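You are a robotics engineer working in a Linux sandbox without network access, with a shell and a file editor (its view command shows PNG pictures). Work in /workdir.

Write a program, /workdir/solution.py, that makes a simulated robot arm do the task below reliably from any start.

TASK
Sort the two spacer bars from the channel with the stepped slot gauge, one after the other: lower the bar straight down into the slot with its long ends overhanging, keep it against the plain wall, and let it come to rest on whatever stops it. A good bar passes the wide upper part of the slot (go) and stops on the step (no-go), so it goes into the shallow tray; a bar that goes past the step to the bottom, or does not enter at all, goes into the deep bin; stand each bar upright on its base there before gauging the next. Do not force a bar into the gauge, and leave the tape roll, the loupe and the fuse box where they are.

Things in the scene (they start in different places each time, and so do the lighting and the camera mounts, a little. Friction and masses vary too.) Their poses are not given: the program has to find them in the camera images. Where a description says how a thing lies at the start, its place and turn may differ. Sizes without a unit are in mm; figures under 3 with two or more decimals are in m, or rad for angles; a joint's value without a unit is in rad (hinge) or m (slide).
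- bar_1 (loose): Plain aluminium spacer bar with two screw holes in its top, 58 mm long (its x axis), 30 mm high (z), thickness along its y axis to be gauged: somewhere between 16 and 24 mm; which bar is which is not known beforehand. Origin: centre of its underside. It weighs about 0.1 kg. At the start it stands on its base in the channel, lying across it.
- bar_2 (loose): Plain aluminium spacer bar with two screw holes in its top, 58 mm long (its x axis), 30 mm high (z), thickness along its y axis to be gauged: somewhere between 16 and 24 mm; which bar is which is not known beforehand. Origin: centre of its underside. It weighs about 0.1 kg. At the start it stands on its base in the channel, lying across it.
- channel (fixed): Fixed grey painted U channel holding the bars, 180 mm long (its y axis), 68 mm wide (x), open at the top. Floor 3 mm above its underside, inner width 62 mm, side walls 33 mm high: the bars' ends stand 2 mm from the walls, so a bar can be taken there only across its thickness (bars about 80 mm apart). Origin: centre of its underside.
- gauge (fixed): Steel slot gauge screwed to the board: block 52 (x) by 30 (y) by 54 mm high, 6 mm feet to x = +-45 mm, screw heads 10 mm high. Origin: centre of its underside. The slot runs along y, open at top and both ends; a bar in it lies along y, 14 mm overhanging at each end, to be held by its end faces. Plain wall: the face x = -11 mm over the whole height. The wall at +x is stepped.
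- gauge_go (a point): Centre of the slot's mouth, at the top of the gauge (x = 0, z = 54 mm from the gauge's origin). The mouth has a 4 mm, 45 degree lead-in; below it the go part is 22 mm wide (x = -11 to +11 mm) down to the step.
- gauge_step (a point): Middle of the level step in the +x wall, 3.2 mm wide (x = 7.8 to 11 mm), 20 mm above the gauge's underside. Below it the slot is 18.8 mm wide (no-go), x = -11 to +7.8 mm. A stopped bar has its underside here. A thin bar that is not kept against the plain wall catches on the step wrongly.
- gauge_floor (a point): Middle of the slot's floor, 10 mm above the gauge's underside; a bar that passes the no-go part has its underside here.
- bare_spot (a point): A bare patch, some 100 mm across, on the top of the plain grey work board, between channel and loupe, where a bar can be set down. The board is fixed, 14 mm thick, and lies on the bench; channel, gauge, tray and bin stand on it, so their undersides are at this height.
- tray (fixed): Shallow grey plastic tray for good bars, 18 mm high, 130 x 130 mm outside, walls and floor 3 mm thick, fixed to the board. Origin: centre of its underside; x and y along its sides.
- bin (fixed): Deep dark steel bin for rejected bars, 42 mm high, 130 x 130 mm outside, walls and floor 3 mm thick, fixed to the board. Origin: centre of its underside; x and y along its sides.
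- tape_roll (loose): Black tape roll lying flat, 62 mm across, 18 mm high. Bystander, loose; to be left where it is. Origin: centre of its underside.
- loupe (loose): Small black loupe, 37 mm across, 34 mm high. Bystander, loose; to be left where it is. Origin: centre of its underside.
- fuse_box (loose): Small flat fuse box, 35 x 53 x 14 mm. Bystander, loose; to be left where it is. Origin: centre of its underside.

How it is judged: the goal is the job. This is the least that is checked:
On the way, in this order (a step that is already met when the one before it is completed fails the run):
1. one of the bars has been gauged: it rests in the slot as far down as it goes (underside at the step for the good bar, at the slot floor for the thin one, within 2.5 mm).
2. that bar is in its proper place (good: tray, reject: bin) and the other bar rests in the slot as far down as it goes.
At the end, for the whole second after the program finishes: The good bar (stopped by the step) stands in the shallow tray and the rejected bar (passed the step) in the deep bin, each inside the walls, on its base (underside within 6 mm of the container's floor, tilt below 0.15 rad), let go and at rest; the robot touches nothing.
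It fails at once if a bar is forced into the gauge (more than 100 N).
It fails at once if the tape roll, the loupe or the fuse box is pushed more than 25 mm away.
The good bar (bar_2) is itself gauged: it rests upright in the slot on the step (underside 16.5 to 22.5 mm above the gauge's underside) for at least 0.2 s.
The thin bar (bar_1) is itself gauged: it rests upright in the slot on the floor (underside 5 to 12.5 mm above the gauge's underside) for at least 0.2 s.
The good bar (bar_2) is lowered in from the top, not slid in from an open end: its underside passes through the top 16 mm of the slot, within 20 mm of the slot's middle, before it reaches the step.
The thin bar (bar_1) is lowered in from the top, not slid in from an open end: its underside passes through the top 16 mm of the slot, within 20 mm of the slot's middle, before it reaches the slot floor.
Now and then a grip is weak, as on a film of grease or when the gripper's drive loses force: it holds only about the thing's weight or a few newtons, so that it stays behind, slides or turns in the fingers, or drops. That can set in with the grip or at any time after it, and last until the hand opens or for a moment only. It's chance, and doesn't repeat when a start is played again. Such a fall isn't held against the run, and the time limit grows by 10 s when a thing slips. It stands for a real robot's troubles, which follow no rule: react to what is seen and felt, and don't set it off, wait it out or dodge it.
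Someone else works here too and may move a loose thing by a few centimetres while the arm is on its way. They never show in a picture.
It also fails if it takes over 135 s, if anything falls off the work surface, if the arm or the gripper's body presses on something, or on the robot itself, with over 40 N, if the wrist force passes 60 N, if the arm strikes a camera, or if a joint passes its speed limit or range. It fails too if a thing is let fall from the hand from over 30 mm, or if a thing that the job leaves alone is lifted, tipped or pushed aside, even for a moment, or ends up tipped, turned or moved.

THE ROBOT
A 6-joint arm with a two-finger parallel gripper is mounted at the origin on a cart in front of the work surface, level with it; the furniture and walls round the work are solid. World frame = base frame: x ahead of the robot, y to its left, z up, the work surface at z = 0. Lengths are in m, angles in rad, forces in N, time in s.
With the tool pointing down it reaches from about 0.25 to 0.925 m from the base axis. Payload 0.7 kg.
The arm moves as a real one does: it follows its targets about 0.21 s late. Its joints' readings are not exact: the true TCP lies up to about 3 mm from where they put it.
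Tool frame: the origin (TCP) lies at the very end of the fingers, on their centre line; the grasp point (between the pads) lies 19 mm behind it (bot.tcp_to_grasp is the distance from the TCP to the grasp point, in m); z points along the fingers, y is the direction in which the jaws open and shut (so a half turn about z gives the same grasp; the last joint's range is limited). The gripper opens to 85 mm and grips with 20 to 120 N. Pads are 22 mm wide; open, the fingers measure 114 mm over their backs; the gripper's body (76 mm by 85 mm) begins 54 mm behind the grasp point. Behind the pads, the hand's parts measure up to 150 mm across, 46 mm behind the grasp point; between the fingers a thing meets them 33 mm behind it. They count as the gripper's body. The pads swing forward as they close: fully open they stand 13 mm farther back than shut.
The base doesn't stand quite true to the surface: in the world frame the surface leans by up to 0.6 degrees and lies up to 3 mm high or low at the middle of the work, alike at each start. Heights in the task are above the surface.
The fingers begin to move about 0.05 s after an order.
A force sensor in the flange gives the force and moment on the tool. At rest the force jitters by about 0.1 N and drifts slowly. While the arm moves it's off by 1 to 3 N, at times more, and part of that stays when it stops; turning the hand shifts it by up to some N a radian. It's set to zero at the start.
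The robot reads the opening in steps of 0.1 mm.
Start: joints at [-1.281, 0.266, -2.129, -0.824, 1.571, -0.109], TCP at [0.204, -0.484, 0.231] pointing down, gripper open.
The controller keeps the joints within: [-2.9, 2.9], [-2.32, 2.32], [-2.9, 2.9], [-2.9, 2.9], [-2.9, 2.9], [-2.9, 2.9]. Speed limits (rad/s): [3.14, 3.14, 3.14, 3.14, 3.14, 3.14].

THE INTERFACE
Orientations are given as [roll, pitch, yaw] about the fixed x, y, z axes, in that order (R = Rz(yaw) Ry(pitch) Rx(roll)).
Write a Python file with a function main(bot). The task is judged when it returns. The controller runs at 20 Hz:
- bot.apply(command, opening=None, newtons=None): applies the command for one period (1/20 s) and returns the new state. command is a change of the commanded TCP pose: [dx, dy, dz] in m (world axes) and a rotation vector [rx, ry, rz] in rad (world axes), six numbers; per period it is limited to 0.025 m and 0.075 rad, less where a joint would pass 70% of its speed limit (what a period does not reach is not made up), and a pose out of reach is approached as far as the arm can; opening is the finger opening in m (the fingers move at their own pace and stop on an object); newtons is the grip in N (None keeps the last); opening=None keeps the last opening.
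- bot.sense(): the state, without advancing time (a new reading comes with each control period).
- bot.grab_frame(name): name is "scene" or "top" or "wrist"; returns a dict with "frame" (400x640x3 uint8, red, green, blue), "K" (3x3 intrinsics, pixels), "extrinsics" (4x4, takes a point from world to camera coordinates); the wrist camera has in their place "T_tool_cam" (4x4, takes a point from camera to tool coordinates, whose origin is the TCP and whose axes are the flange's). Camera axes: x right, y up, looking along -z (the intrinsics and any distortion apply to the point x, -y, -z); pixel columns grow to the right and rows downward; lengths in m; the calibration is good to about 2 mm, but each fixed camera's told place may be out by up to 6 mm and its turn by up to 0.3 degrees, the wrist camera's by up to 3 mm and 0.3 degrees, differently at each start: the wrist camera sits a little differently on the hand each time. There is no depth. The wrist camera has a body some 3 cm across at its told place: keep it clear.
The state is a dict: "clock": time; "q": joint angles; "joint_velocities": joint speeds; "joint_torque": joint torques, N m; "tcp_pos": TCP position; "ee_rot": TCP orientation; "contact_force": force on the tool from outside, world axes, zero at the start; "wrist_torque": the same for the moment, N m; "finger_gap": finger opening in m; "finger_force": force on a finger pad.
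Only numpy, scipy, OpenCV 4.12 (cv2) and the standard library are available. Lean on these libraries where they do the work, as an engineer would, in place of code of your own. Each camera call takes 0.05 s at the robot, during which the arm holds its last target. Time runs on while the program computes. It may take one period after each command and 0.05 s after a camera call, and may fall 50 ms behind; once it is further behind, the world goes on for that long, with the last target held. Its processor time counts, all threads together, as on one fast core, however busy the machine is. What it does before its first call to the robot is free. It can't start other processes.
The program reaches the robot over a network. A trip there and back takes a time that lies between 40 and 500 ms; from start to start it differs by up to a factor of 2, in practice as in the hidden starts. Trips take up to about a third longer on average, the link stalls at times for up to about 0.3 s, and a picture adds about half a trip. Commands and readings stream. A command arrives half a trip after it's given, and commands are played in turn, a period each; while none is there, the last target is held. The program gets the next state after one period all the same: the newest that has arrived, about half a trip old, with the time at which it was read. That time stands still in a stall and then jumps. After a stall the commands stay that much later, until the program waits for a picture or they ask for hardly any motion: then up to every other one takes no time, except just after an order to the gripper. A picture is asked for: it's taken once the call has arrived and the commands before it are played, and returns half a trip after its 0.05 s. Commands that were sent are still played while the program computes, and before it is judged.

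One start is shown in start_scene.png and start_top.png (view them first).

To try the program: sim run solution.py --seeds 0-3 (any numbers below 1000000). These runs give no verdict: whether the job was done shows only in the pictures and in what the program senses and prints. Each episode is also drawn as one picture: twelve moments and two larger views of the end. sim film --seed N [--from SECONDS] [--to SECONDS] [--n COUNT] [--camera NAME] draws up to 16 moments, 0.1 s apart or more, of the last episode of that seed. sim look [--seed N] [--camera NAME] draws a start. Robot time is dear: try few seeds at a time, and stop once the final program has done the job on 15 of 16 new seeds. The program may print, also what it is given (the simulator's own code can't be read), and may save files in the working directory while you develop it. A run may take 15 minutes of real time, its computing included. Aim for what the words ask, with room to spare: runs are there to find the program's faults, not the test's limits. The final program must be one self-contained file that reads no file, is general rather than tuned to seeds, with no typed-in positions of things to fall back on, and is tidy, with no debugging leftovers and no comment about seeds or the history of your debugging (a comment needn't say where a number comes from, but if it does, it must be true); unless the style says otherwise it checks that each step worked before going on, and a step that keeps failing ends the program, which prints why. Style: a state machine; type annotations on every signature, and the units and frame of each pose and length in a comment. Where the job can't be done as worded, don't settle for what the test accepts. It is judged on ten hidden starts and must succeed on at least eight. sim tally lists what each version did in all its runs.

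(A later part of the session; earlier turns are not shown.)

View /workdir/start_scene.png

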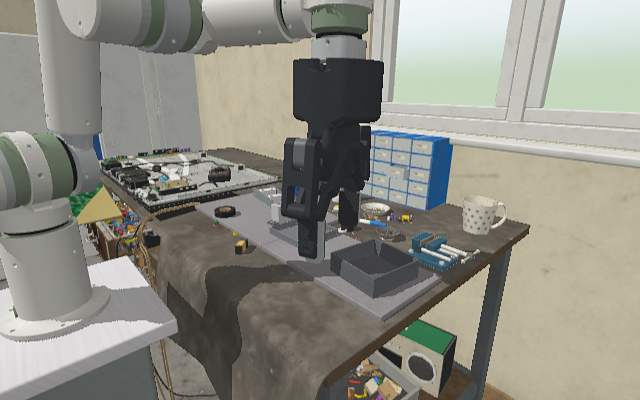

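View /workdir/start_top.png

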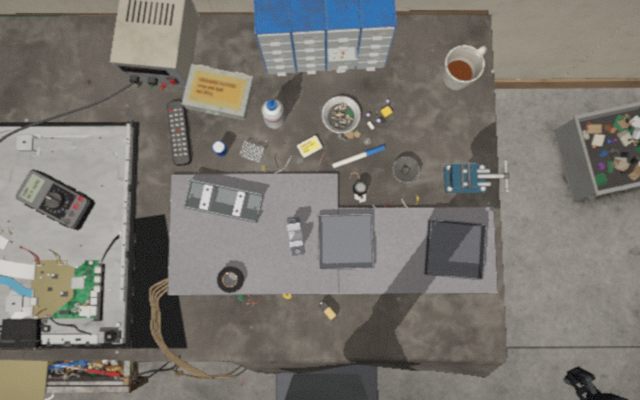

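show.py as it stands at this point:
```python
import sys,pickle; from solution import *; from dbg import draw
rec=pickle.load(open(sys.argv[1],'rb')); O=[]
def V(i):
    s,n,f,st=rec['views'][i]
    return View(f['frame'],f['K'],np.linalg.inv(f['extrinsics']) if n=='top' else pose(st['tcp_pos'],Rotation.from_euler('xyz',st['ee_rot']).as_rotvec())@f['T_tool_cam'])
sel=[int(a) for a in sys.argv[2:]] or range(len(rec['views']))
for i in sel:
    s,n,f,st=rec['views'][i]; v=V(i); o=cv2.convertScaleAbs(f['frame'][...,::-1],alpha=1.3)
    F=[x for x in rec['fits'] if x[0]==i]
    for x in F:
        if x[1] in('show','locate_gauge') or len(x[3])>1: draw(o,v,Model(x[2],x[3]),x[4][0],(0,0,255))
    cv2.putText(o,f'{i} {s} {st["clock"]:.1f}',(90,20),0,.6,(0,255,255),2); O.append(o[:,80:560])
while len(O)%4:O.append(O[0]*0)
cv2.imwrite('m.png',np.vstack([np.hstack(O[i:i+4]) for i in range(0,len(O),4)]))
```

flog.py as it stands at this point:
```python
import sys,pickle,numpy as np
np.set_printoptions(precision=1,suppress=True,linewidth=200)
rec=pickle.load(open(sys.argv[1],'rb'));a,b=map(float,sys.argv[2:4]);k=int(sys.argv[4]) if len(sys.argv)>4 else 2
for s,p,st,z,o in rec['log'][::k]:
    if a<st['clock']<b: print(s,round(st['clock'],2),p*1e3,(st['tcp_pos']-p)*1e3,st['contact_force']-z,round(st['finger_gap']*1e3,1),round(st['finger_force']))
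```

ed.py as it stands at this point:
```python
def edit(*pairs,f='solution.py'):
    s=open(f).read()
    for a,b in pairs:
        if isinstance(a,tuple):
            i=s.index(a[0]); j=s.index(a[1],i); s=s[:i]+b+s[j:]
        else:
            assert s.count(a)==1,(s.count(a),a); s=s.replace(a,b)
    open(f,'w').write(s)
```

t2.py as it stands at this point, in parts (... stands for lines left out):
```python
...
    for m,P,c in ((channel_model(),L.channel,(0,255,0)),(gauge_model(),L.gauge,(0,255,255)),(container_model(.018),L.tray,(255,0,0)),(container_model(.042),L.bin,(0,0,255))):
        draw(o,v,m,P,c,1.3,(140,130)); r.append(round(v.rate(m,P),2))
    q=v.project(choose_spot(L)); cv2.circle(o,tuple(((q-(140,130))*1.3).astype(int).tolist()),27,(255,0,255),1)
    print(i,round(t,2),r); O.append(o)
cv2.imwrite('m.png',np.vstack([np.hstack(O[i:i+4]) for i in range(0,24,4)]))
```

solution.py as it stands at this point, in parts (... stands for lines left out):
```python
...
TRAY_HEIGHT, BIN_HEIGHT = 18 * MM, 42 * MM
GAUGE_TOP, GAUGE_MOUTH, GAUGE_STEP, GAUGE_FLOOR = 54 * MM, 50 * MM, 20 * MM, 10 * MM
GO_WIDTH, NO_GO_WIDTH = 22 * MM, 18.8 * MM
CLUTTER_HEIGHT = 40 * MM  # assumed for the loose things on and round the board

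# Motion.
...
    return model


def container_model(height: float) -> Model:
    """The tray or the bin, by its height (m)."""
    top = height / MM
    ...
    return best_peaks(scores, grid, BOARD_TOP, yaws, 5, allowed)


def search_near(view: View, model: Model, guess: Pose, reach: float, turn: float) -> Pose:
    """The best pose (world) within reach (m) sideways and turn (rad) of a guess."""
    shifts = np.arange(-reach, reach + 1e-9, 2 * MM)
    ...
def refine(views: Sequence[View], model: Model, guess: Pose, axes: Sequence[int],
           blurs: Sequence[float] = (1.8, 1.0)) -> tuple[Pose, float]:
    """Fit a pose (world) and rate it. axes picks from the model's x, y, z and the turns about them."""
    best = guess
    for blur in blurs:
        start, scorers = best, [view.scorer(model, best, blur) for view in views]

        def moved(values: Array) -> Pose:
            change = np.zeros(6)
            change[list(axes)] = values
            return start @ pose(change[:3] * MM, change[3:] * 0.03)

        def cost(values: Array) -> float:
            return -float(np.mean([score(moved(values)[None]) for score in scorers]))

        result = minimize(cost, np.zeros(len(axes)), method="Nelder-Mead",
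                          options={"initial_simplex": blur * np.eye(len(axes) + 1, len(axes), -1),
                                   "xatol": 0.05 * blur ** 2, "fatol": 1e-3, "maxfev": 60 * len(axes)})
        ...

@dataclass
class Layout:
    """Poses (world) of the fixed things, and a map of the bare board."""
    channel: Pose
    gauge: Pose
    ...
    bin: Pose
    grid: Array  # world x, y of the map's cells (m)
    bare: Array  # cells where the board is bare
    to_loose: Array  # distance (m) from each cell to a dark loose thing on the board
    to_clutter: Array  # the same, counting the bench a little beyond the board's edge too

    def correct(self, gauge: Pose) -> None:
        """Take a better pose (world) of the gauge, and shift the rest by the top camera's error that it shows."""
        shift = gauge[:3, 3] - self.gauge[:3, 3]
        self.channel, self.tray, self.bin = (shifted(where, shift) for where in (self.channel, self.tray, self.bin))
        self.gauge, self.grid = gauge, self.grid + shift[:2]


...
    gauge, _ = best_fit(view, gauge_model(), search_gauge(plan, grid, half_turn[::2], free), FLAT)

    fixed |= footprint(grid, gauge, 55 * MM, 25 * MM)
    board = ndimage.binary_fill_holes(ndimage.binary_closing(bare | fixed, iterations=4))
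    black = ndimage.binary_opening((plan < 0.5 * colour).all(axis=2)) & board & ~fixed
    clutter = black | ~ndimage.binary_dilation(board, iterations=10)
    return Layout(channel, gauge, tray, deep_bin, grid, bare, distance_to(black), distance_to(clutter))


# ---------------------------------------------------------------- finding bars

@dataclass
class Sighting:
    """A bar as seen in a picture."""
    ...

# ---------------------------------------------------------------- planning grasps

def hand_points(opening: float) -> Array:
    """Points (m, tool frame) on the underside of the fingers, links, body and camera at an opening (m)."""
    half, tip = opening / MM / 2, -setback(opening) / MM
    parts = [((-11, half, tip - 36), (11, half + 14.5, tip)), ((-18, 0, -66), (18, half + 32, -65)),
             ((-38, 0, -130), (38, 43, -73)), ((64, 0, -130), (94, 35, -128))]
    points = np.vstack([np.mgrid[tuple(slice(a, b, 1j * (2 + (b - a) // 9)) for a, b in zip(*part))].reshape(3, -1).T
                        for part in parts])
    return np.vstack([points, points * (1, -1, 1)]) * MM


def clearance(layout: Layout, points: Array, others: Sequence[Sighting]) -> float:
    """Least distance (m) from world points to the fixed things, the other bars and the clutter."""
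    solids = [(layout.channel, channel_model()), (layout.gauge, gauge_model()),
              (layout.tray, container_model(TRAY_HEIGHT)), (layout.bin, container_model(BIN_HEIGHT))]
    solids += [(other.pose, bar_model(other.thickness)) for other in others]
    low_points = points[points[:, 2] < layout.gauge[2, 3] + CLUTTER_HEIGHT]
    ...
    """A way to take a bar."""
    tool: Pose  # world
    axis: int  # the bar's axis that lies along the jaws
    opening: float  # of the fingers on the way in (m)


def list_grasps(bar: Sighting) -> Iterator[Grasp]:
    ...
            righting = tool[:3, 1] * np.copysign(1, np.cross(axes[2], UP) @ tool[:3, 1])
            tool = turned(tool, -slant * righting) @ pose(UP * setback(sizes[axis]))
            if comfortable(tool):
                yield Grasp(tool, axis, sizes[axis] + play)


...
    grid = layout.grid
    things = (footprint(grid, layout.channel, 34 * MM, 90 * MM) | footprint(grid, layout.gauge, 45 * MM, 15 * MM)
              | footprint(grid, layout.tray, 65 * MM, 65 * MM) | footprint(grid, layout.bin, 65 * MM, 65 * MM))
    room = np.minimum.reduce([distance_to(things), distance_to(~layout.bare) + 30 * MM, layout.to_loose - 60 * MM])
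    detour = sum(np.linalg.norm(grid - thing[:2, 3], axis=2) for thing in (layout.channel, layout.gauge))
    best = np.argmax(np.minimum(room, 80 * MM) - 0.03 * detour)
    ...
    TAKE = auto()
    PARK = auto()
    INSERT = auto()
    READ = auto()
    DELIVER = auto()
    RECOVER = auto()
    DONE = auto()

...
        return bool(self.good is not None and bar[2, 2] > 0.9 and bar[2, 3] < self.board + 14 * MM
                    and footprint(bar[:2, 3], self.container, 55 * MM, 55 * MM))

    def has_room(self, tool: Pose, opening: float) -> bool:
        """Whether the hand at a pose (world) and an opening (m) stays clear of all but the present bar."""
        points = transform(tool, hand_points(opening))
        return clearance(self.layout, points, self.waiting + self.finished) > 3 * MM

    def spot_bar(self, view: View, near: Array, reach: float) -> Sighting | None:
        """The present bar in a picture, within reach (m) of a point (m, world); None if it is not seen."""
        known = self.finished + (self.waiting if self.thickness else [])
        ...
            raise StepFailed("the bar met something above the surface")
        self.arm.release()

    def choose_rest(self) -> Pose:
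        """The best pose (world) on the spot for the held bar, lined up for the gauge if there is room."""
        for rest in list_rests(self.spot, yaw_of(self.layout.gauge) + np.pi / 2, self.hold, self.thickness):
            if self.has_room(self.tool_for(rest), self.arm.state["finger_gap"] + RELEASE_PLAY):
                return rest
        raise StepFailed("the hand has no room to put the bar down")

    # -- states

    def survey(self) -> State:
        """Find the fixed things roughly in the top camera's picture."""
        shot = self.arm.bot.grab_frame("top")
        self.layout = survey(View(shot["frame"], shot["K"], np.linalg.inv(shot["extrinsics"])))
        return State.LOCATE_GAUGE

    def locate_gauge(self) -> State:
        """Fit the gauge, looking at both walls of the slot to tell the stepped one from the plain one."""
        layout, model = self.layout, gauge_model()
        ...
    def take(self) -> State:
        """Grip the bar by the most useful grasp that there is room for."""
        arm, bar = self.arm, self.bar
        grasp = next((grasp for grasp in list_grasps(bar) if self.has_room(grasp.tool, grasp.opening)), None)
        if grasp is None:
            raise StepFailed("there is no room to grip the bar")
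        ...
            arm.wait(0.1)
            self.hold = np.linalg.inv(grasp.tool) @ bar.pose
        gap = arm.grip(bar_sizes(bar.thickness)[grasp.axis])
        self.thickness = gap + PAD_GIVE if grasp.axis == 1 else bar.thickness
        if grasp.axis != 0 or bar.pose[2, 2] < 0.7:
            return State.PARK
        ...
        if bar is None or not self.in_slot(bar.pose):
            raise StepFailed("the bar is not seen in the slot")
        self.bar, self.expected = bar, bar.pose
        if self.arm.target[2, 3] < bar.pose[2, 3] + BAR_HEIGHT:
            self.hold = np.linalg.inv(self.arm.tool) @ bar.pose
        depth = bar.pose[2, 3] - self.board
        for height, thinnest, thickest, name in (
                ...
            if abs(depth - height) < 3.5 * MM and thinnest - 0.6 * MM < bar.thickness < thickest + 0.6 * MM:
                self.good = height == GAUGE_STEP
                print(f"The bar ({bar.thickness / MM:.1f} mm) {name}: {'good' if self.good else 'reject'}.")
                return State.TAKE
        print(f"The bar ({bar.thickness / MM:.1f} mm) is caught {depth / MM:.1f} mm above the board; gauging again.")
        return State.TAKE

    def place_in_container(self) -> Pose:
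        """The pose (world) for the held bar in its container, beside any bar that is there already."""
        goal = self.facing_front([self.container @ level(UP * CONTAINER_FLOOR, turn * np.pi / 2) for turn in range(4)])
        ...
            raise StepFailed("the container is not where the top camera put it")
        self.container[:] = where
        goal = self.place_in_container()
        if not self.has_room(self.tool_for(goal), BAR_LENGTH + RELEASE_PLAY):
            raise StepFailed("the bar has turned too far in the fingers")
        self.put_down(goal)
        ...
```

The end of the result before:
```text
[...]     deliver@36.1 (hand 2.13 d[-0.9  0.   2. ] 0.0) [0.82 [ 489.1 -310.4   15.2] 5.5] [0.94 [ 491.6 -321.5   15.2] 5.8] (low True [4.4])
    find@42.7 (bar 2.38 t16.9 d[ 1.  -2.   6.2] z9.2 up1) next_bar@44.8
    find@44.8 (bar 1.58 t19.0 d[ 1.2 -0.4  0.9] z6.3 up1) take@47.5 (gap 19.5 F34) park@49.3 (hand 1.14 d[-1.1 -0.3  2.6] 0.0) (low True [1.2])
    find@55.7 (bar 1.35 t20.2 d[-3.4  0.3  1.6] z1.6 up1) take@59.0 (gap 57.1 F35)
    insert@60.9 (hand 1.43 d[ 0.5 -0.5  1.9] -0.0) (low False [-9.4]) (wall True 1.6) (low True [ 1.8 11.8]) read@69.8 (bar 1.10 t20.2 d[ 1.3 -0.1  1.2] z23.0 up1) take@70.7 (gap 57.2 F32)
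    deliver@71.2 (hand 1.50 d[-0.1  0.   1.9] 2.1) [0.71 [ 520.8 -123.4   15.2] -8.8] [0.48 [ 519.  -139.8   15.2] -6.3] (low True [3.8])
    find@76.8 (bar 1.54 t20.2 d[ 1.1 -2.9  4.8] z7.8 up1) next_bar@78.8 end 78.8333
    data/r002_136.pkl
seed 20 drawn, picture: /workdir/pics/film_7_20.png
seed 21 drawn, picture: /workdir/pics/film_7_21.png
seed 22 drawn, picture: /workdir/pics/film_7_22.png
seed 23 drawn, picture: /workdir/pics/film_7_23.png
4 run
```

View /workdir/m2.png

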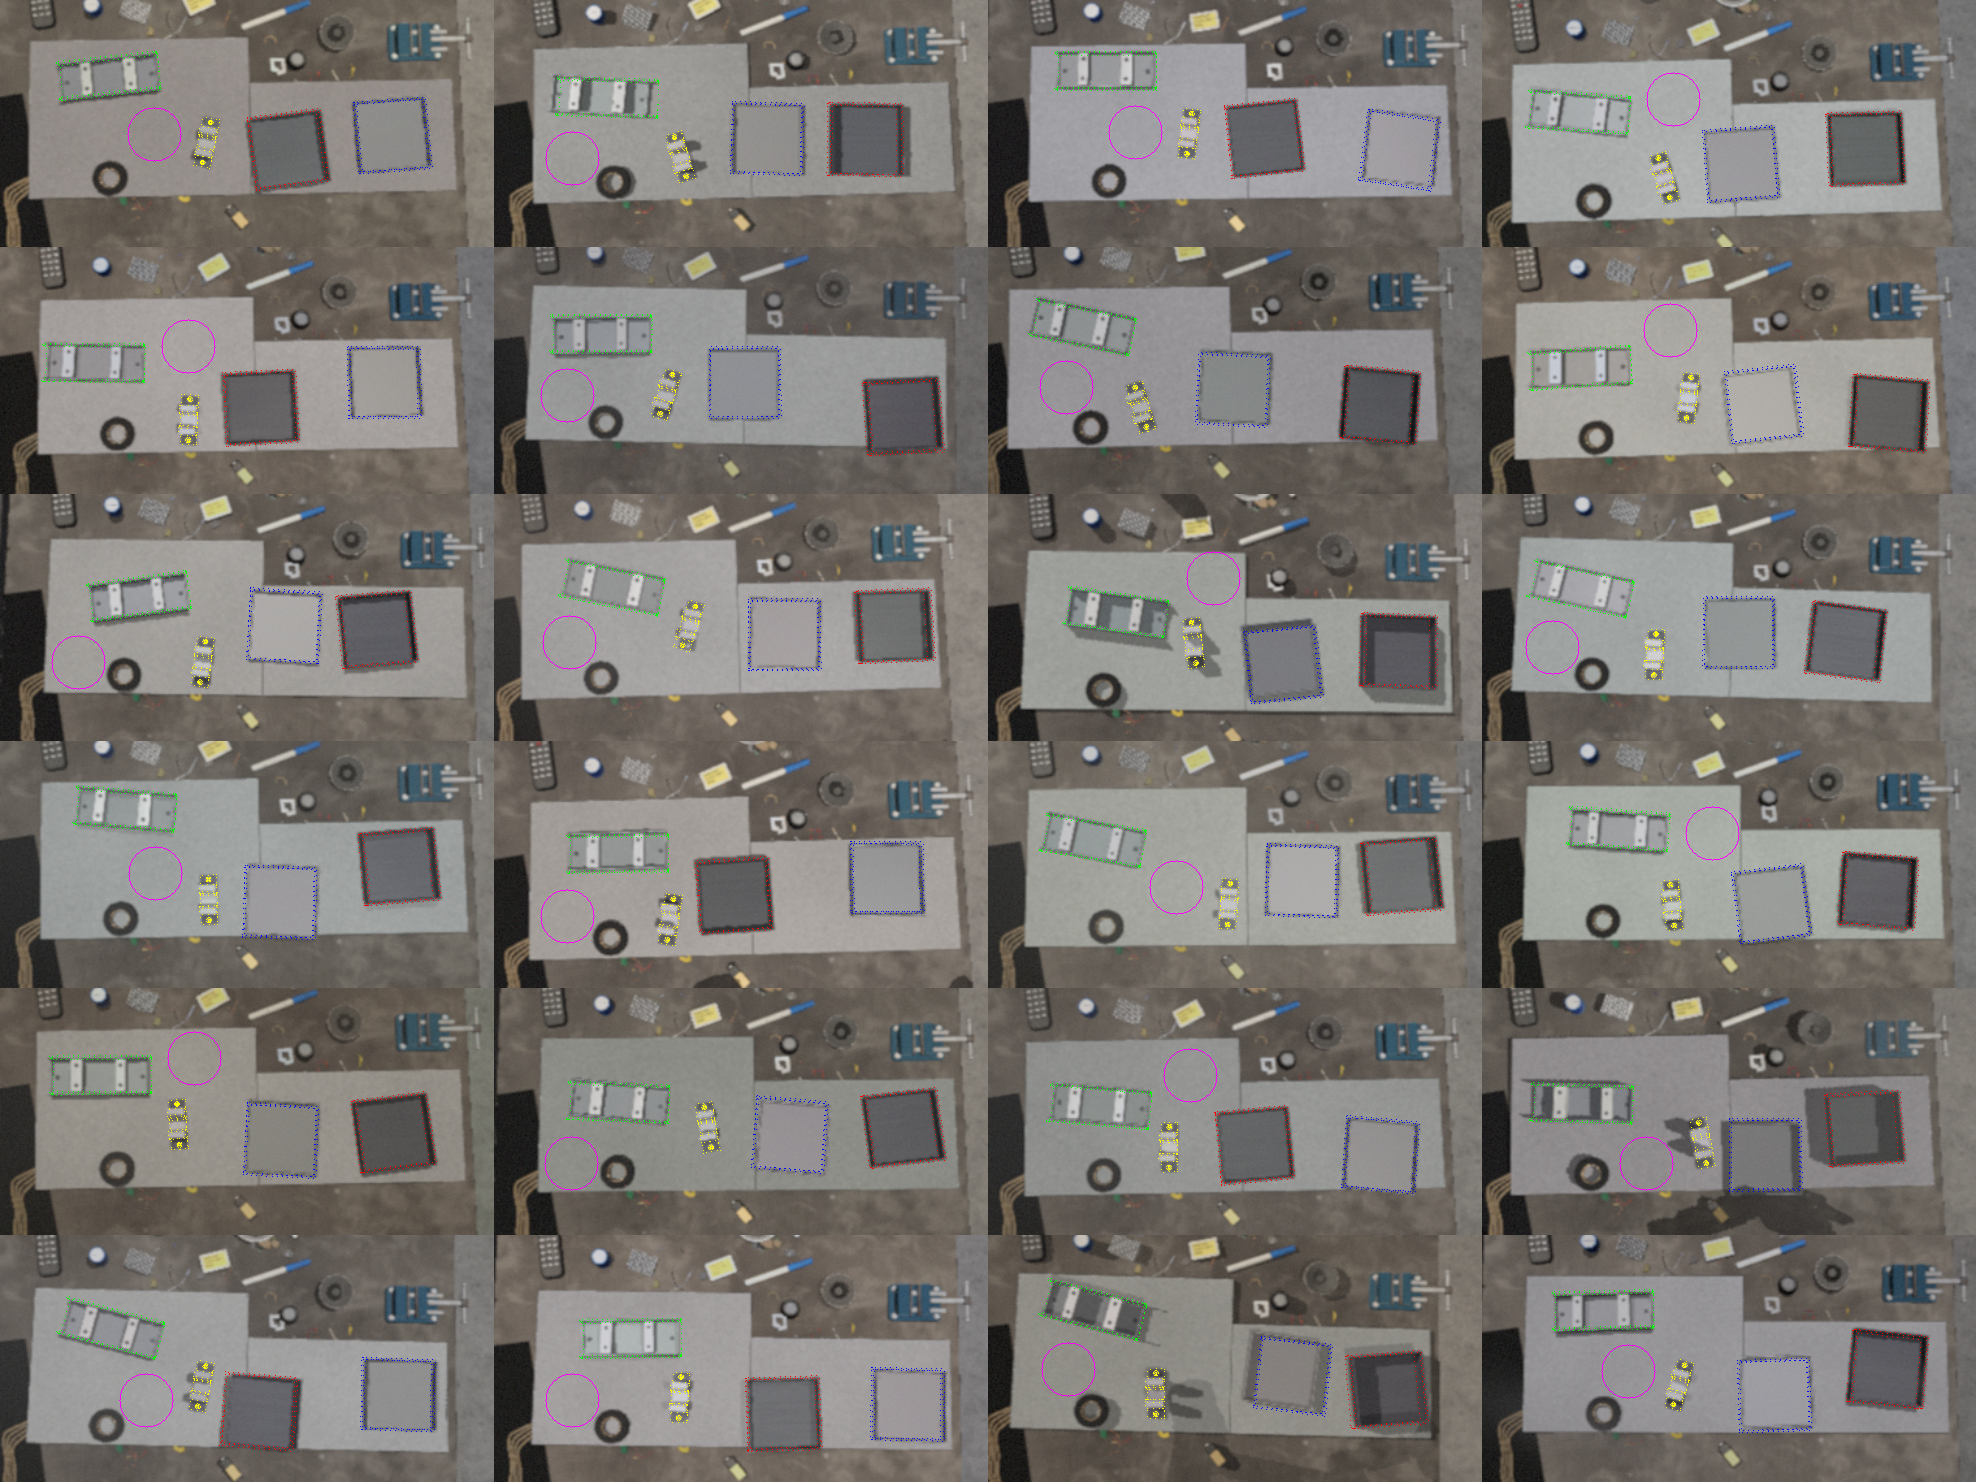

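```bash
cd /workdir; python3 show.py data/r001* 0 1 3 8 ; cp m.png m1.png; python3 show.py data/r003* 8 9 16 17 18 19 20 4; python3 -c "
import cv2,numpy as np
cv2.imwrite('m.png',np.vstack([cv2.imread('m1.png'),cv2.imread('m.png')]))"; python3 flog.py data/r003* 30 45 6
```

View /workdir/m.png

```text
take 30.31 [595.5  23.   22.6] [ 0.4 -2.8 47.4] [-0.3 -0.3 -0.8] 76.0 0
take 30.58 [595.5  23.   22.6] [ 1.4 -1.7 17.7] [-0.4 -0.4 -0.1] 76.0 0
take 30.89 [595.5  23.   22.6] [-0.1 -1.4  1.1] [-0.1  0.3  0. ] 58.3 0
insert 31.18 [595.5  23.   27.5] [ 0.4 -1.5 -4. ] [ 0.3 -0.3  3.7] 57.2 35
insert 31.49 [595.5  23.   61. ] [  0.1  -1.5 -38.2] [ 0.6 -0.3  2.6] 57.5 25
insert 31.77 [595.5  23.   91.5] [ -2.5  -1.3 -59. ] [-0.5 -0.4 -1.7] 57.5 24
insert 32.09 [584.9  30.9  93.5] [  7.8  -9.3 -22.2] [-0.2  0.2 -2.7] 57.5 24
insert 32.41 [513.6  84.3  93.5] [ 80.9 -61.3  -0.4] [ 1.3 -1.3 -1.1] 57.5 24
insert 32.71 [493.4  99.5  93.5] [ 52.9 -39.6  -0.2] [-1.  -1.2 -2.4] 57.5 24
insert 33.0 [493.4  99.5  93.5] [ 6.8 -5.2  0.1] [-0.8 -0.2 -1.8] 57.5 24
insert 33.73 [494.   98.7  84.2] [-0.9 -0.7  9.1] [ 0. -0. -0.] 57.5 24
insert 34.02 [494.2  98.9  78. ] [ 0.5 -0.2 14.9] [-0.8  0.   0.6] 57.5 24
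insert 34.32 [494.2  98.9  75.2] [-0.2  0.4  7.2] [-0.3  0.4 -0.2] 57.5 24
insert 34.6 [494.2  98.9  74.1] [-0.5  0.4  2.4] [0.  0.6 0.2] 57.5 24
insert 34.92 [494.2  98.9  73.1] [-0.4  0.4  1.7] [ 0.1  0.2 -0.1] 57.5 24
insert 35.22 [494.2  98.9  72. ] [-0.4  0.4  1.7] [0.1 0.1 0.2] 57.5 24
insert 35.52 [494.2  98.9  71. ] [-0.4  0.4  1.6] [ 0.1  0.1 -0.1] 57.5 24
insert 35.82 [494.2  98.9  69.9] [-0.4  0.4  1.7] [-0.2  0.5 -0.4] 57.5 24
insert 36.1 [494.2  98.9  63.6] [-0.4  0.4  7. ] [-0.2  0.3  0. ] 57.5 25
insert 36.42 [494.2  98.9  63.4] [-0.3  0.4  4.4] [-0.3 -0.   0.3] 57.5 25
insert 36.73 [494.2  98.9  63.4] [-0.5  0.4  0.2] [-0.5  0.2  0.5] 57.5 25
insert 37.02 [493.1  98.9  63.4] [0.7 0.4 0.1] [-0.1  0.2  0.7] 57.5 25
insert 37.33 [492.1  99.   63.4] [ 1.1  0.3 -0. ] [-0.2  0.2  0.6] 57.5 25
insert 37.61 [491.   99.   63.4] [ 1.1  0.2 -0.2] [-0.3  0.2  0.4] 57.5 25
insert 37.9 [490.2  99.1  63.4] [ 1.1  0.5 -0.3] [0.5 0.4 0.4] 57.5 25
insert 38.23 [490.2  99.1  63.4] [-0.1  0.4 -0.6] [0.9 0.3 0.8] 57.5 25
insert 38.51 [490.1  99.1  60.4] [-0.6  0.3  2.3] [1.  0.1 0.7] 57.5 25
insert 38.78 [490.   99.1  51.4] [-0.5  0.3 11.3] [ 0.2  0.  -0.1] 57.5 25
insert 39.12 [489.9  99.1  45.7] [ 0.2  0.4 11.5] [-0.5 -0.  -0.2] 57.5 25
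insert 39.42 [489.8  99.1  44.6] [0.4 0.3 4. ] [1.6 0.4 0.6] 57.5 25
insert 39.73 [489.7  99.1  43.5] [-0.3  0.6  1.8] [0.6 0.9 0.4] 57.5 25
insert 40.02 [489.5  99.1  42.5] [-0.3  0.6  1.7] [0.6 0.1 0.6] 57.5 25
insert 40.27 [489.4  99.1  41.4] [-0.3  0.6  1.8] [1.  0.3 0.5] 57.5 25
insert 40.62 [489.3  99.1  40.4] [-0.3  0.6  1.7] [1.2 0.1 0.4] 57.4 25
insert 40.92 [489.2  99.1  39.3] [-0.2  0.6  2. ] [0.7 0.2 0.3] 57.4 25
insert 41.23 [489.1  99.1  35.4] [-0.2  0.6  4.9] [0.8 0.3 0.7] 57.4 25
insert 41.51 [489.   99.1  34.3] [-0.2  0.6  3.9] [0.8 0.6 0.3] 57.4 25
insert 41.83 [488.9  99.1  33.3] [-0.3  0.5  2.1] [ 1.3 -0.1  0.7] 57.4 25
insert 42.07 [488.8  99.1  32.2] [-0.2  0.5  2.2] [1.4 0.3 0.5] 57.4 25
insert 42.42 [488.7  99.1  31.2] [-0.2  0.5  2.1] [0.1 0.4 2.6] 57.4 25
insert 42.73 [488.5  99.1  30.1] [-0.1  0.6  2.2] [-0.1  0.8  3.9] 57.4 26
insert 43.02 [488.4  99.1  29.4] [-0.   0.5  1.7] [-0.1  0.9  4. ] 57.4 27
insert 43.33 [488.3  99.1  29.4] [-0.2  0.5  0.6] [0.4 0.5 3.4] 57.5 25
insert 43.59 [488.3  99.1  29.4] [-0.4  0.5  0. ] [0.5 0.8 3.8] 57.5 25
read 43.92 [488.3  99.1  29.4] [-0.9  0.4 -0.3] [0.2 0.4 1.1] 67.2 0
read 44.17 [488.3  99.1  29.4] [-0.9  0.4 -0.3] [-0.   0.5  1.1] 67.2 0
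take 44.98 [488.3  99.1  29.4] [-0.8  0.4 -0.2] [-0.3  0.3  1.4] 67.2 0
```

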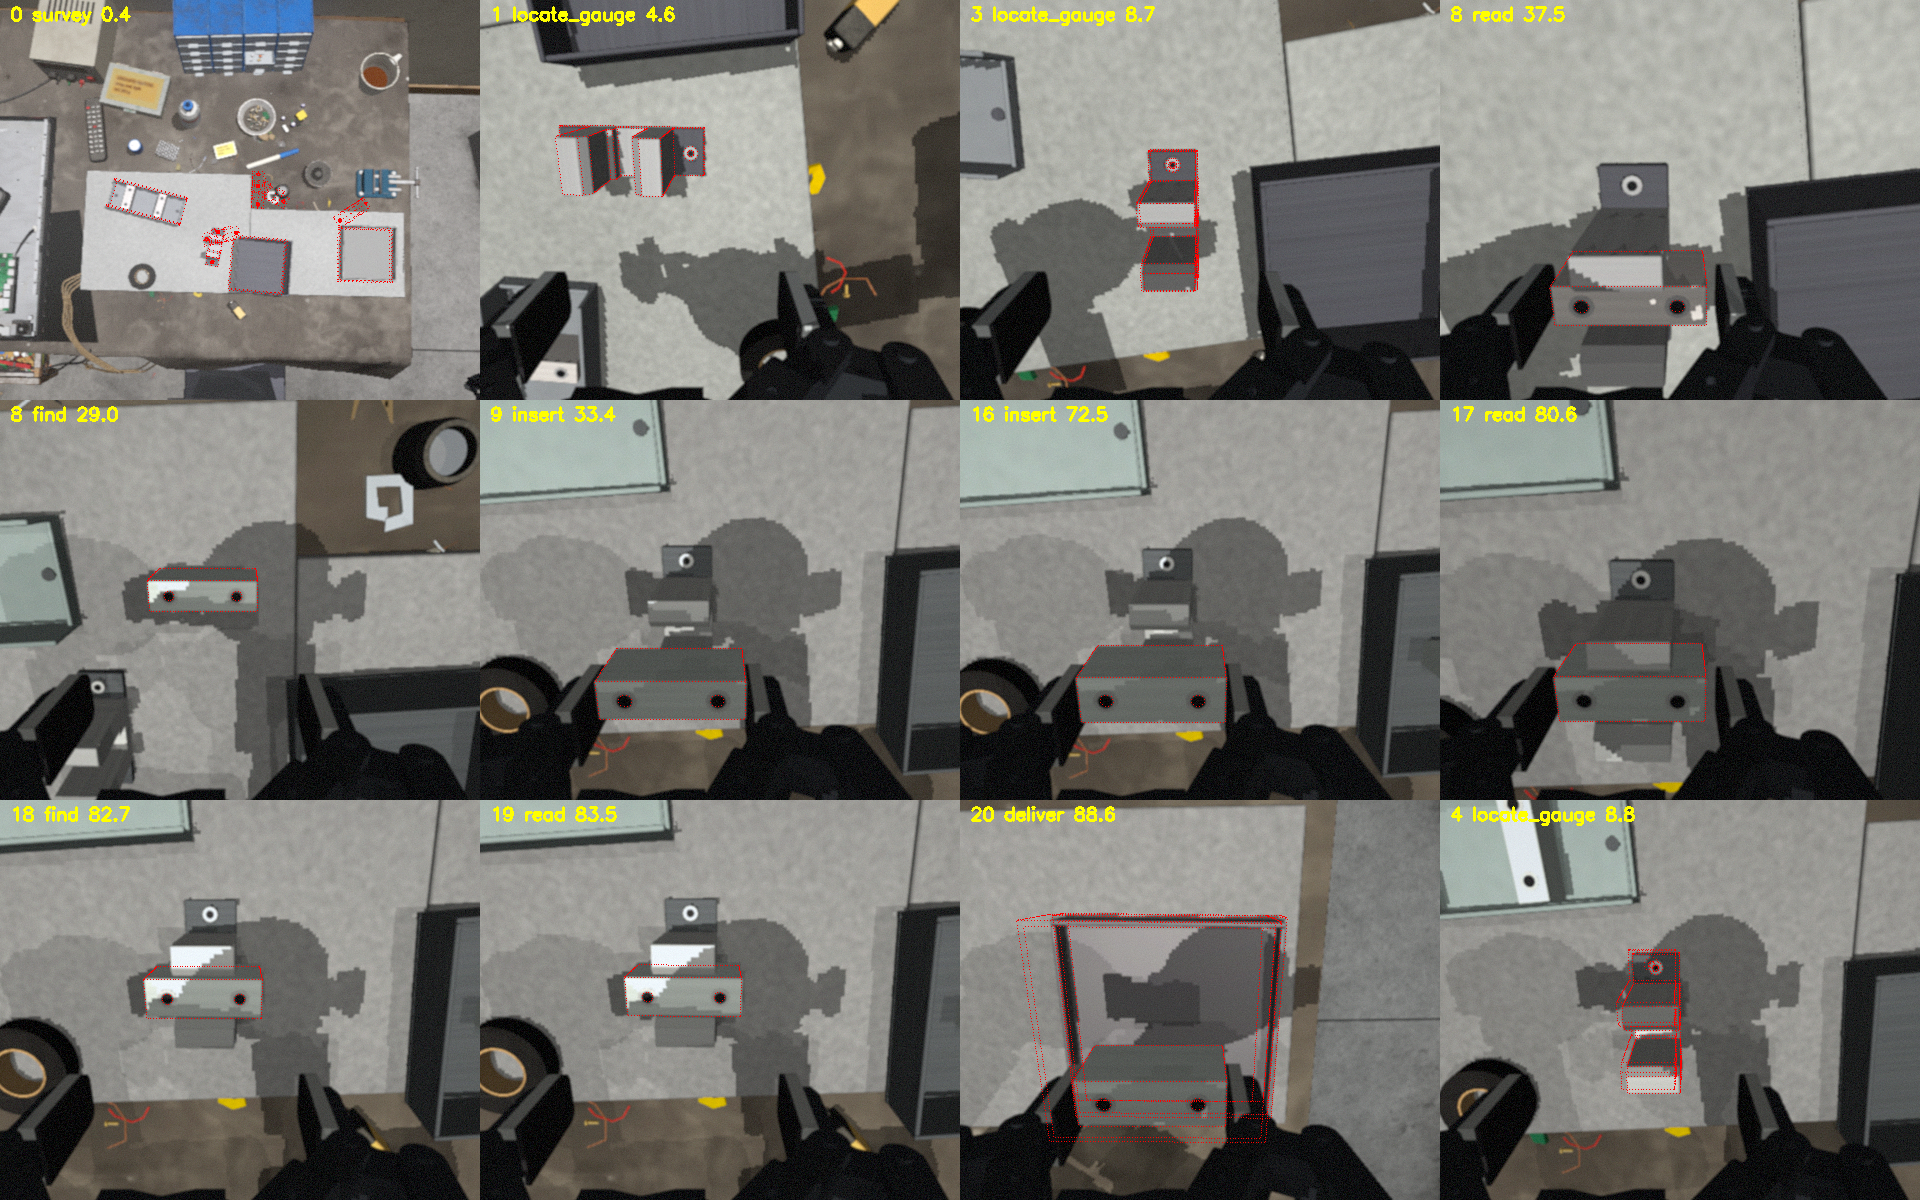

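```bash
cd /workdir; python3 - <<'E'
from ed import edit
edit(
(("    best = guess\n    for blur in blurs:","        def cost"),'''    best = guess
    steps = MM * np.eye(3)
    sight = transform(np.linalg.inv(guess), views[0].eye) - UP * 25 * MM
    steps[2] = 3 * MM * sight / np.linalg.norm(sight)  # height is sought along the line of sight
    for blur in blurs:
        start, scorers = best, [view.scorer(model, best, blur) for view in views]

        def moved(values: Array) -> Pose:
            change = np.zeros(6)
            change[list(axes)] = values
            return start @ pose(change[:3] @ steps, change[3:] * 0.03)

'''),
('''def container_model(''','''def tape_model() -> Model:
    """The room that the tape roll takes up."""
    return Model(boxes=[((-x, -y, 0), (x, y, 18)) for x, y in ((31, 14), (25, 25), (14, 31))])


def container_model('''),
('''    to_loose: Array  # distance (m) from each cell to a dark loose thing on the board
    to_clutter: Array  # the same, counting the bench a little beyond the board's edge too
''','''    to_clutter: Array  # distance (m) from each cell to the unknown bench, some way beyond the board's edge
'''),
("    bin: Pose\n","    bin: Pose\n    tape: Pose\n"),
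('"""Poses (world) of the fixed things, and a map of the bare board."""','"""Poses (world) of the things on the board, and a map of it."""'),
('''        self.channel, self.tray, self.bin = (shifted(where, shift) for where in (self.channel, self.tray, self.bin))
''','''        self.channel, self.tray, self.bin, self.tape = (
            shifted(where, shift) for where in (self.channel, self.tray, self.bin, self.tape))
'''),
(("    board = ndimage.binary_fill_holes(","\n\n# ---------------------------------------------------------------- finding"),'''    tape = search_tape(plan, grid, free & ~fixed)
    board = ndimage.binary_fill_holes(bare | fixed | footprint(grid, tape, 31 * MM, 31 * MM))
    return Layout(channel, gauge, tray, deep_bin, tape, grid, bare, distance_to(distance_to(board) > 45 * MM))
'''),
('''def search_near(''','''def search_tape(plan: Array, grid: Array, allowed: Array) -> Pose:
    """The pose (world) of the tape roll in a plan: a black ring with lighter board in and round it."""
    radius = np.linalg.norm(make_grid((-60 * MM, -60 * MM), (61 * MM, 61 * MM), MAP_CELL), axis=2) / MM
    core, ring, outside = (cv2.filter2D(plan.mean(axis=2), -1, (mask / mask.sum()).astype(np.float32))
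                           for mask in (radius < 14, abs(radius - 25) < 4, abs(radius - 42) < 6))
    return best_peaks([np.minimum(core, outside) / ring], grid, BOARD_TOP, np.zeros(1), 1, allowed)[0]


def search_near('''),
("CLUTTER_HEIGHT = 40 * MM  # assumed for the loose things on and round the board","CLUTTER_HEIGHT = 60 * MM  # above the board, assumed for whatever lies on the bench round it"),
("    room = np.minimum.reduce([distance_to(things), distance_to(~layout.bare) + 30 * MM, layout.to_loose - 60 * MM])",
 "    from_tape = np.linalg.norm(grid - layout.tape[:2, 3], axis=2)\n    room = np.minimum.reduce([distance_to(things), distance_to(~layout.bare) + 25 * MM, from_tape - 80 * MM])"),
("              (layout.tray, container_model(TRAY_HEIGHT)), (layout.bin, container_model(BIN_HEIGHT))]",
 "              (layout.tray, container_model(TRAY_HEIGHT)), (layout.bin, container_model(BIN_HEIGHT)),\n              (layout.tape, tape_model())]"),
("from world points to the fixed things, the other bars","from world points to the things on the board, other bars"),
(("def hand_points","    points = np.vstack([np.mgrid"),'''def hand_points(width: float, opening: float) -> Array:
    """Points (m, tool frame) of the fingers as they go between width and opening (m), and of the hand above."""
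    half, tip = opening / MM / 2, -setback(width) / MM
    parts = [((-11, width / MM / 2, tip - 36), (11, half + 14.5, tip)), ((-18, 0, -66), (18, half + 32, -65)),
             ((-38, 0, -130), (38, 43, -73)), ((64, 0, -130), (94, 35, -128))]  # pad, links, body, camera; mm
'''),
("1j * (2 + (b - a) // 9)","1j * (2 + (b - a) // 7)"),
("    opening: float  # of the fingers on the way in (m)\n","    width: float  # of the bar along that axis (m)\n    opening: float  # of the fingers on the way in (m)\n"),
("Grasp(tool, axis, sizes[axis] + play)","Grasp(tool, axis, sizes[axis], sizes[axis] + play)"),
(("    def has_room","    def spot_bar"),'''    def has_room(self, tool: Pose, width: float, opening: float) -> bool:
        """Whether the hand at a pose (world), its fingers going between width and opening (m), stays clear."""
        points = transform(tool, hand_points(width, opening))
        return clearance(self.layout, points, self.waiting + self.finished) > 3.5 * MM

    def choose_grasp(self, bar: Sighting) -> Grasp | None:
        """The most useful grasp on a bar that there is room for."""
        return next((grasp for grasp in list_grasps(bar) if self.has_room(grasp.tool, grasp.width, grasp.opening)), None)

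'''),
(("    def choose_rest","    # -- states"),'''    def choose_rest(self) -> Pose:
        """A pose (world) on the spot for the held bar, from which the next grasp takes it further."""
        width = self.arm.held_width
        for rest in list_rests(self.spot, yaw_of(self.layout.gauge) + np.pi / 2, self.hold, self.thickness):
            if self.has_room(self.tool_for(rest), width, width + RELEASE_PLAY):
                grasp = self.choose_grasp(Sighting(rest, self.thickness, 1.0))
                if grasp and (grasp.axis == 0 if rest[2, 2] > 0.7 else -grasp.tool[2, 2] < 0.9):
                    return rest
        raise StepFailed("the hand has no room to put the bar down")

'''),
(("        grasp = next((grasp for grasp in list_grasps(bar) if self.has_room(grasp.tool, grasp.opening))","        self.thickness = gap"),'''        grasp = self.choose_grasp(bar)
        if grasp is None:
            raise StepFailed("there is no room to grip the bar")
        self.rise(self.board + CRUISE_HEIGHT)
        arm.opening = grasp.opening
        self.travel(at_height(grasp.tool, arm.target[2, 3]))
        arm.move(grasp.tool, guarded=True)
        arm.wait(0.1)
        self.hold = np.linalg.inv(grasp.tool) @ bar.pose
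        gap = arm.grip(grasp.width)
'''),
("self.has_room(self.tool_for(goal), BAR_LENGTH + RELEASE_PLAY)","self.has_room(self.tool_for(goal), BAR_LENGTH, BAR_LENGTH + RELEASE_PLAY)"),
(("        if self.arm.target[2, 3] < bar.pose[2, 3] + BAR_HEIGHT:\n","        depth ="),""),
(("                return State.TAKE\n        print(f\"The bar","    def place_in"),'''                break
        else:
            print(f"The bar ({bar.thickness / MM:.1f} mm) is caught {depth / MM:.1f} mm up; gauging it again.")
        hold = np.linalg.inv(self.arm.tool) @ bar.pose
        return State.RETAKE if abs(hold[0, 3]) < 6 * MM and 0 < hold[2, 3] < 15 * MM else State.TAKE

    def retake(self) -> State:
        """Close the fingers again; they are still round the ends of the bar in the slot."""
        self.hold = np.linalg.inv(self.arm.tool) @ self.bar.pose
        self.arm.grip(BAR_LENGTH)
        return State.INSERT if self.good is None else State.DELIVER

'''),
("    READ = auto()\n","    READ = auto()\n    RETAKE = auto()\n"),
)
edit(("    print(i,round","    q=v.project(L.tape[:3,3]); cv2.circle(o,tuple(((q-(140,130))*1.3).astype(int).tolist()),17,(255,255,0),1)\n    print(i,round"),f='t2.py')
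E
OMP_NUM_THREADS=1 python3 t2.py >/dev/null
cat > t4.py <<'E'
import sys,pickle,glob,time; import solution as S; from solution import *
np.set_printoptions(precision=1,suppress=True)
def V(rec,i):
    s,n,f,st=rec['views'][i]
    return View(f['frame'],f['K'],np.linalg.inv(f['extrinsics']) if n=='top' else pose(st['tcp_pos'],Rotation.from_euler('xyz',st['ee_rot']).as_rotvec())@f['T_tool_cam'])
if __name__=='__main__':
  for fn in sorted(glob.glob('data/r0*')):
    rec=pickle.load(open(fn,'rb'))
    G=[x for x in rec['fits'] if x[1]=='locate_gauge'][1][4][0]
    gi=[i for i,x in enumerate(rec['views']) if x[0]=='locate_gauge']
    G2,r=refine([V(rec,gi[-1]),V(rec,gi[-2])],gauge_model(),shifted(G,np.array([.001,.001,-.002])),FLAT_AND_HEIGHT)
    print(fn,G[:3,3]*1e3,G2[:3,3]*1e3,round(r,2),np.degrees([yaw_of(G),yaw_of(G2)]))
    for x in rec['fits']:
        if x[1]=='show' and rec['views'][x[0]][0] in('read','find'):
            P=x[4][0]
            if apart(P,G)>.02: continue
            t=x[3][0][1][1]*2e-3; v=V(rec,x[0]); near=np.r_[P[:2,3],G[2,3]+(.02 if t>.0188 else .01)]
            B=find_upright_bars(v,near,.025,t)
            top=Model(Model().rectangle(29,t*500,30).edges+holes_model().edges)
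            print('  ',x[0],rec['views'][x[0]][0],round(t*1e3,1),[(round((b.pose[2,3]-G2[2,3])*1e3,1),round(b.rating,2),round(v.rate(holes_model(),b.pose),2), round((refine([v],top,b.pose,FLAT_AND_HEIGHT)[0][2,3]-G2[2,3])*1e3,1)) for b in B], len(list(hole_pairs(v,make_grid(near[:2]-.05,near[:2]+.05,MM),near[2]))))
E
python3 t4.py | sed 's/np.float64//g'
```

View /workdir/m.png

```text
data/r000_898.pkl [500.9  51.3  15.2] [500.7  51.4  14.8] 0.94 [-12.7 -12.6]
   8 read 19.5 [((21.7), 1.15, 1.31, (20.7))] 47
   15 read 16.4 [((11.0), 1.33, 1.68, (11.1))] 55
data/r001_756.pkl [515.4  52.8  13.9] [515.4  52.8  13.8] 1.21 [-10.1 -10. ]
   8 read 17.1 [((12.1), 1.03, 1.56, (12.2))] 51
   9 find 17.1 [((10.0), 1.65, 2.07, (11.1))] 37
   10 find 17.1 [((9.6), 1.73, 1.95, (10.7))] 44
   11 find 17.1 [((9.0), 1.76, 1.84, (10.6))] 43
   12 find 17.1 [((10.0), 1.71, 2.02, (11.6))] 39
   13 find 17.1 [((9.7), 1.67, 1.96, (11.0))] 41
   14 find 17.1 [((10.6), 1.69, 2.19, (11.3))] 39
data/r002_136.pkl [475.  107.   15.2] [475.  107.   15.7] 0.98 [1.4 1.3]
   8 read 16.9 [((12.6), 1.28, 2.12, (11.5))] 46
   15 read 20.2 [((22.4), 1.1, 1.05, (21.2))] 35
data/r003_538.pkl [494.7  99.4  13.8] [494.7  99.4  13.8] 1.22 [-2.6 -2.5]
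   10 read 17.1 [((9.6), 1.09, 1.52, (9.5))] 54
   17 read 20.3 [((21.7), 0.83, 1.8, (20.9))] 48
   18 find 20.3 [((20.3), 1.16, 2.25, (20.3))] 22
   19 read 20.3 [((20.8), 1.16, 2.19, (18.0))] 24
data/r004_24.pkl [490.6  25.2  15.8] [490.6  25.2  15.8] 0.7 [11.3 11.2]
   10 read 16.9 [((10.1), 1.04, 1.76, (11.0))] 55
   18 read 20.2 [((19.9), 1.14, 1.47, (19.3))] 49
```

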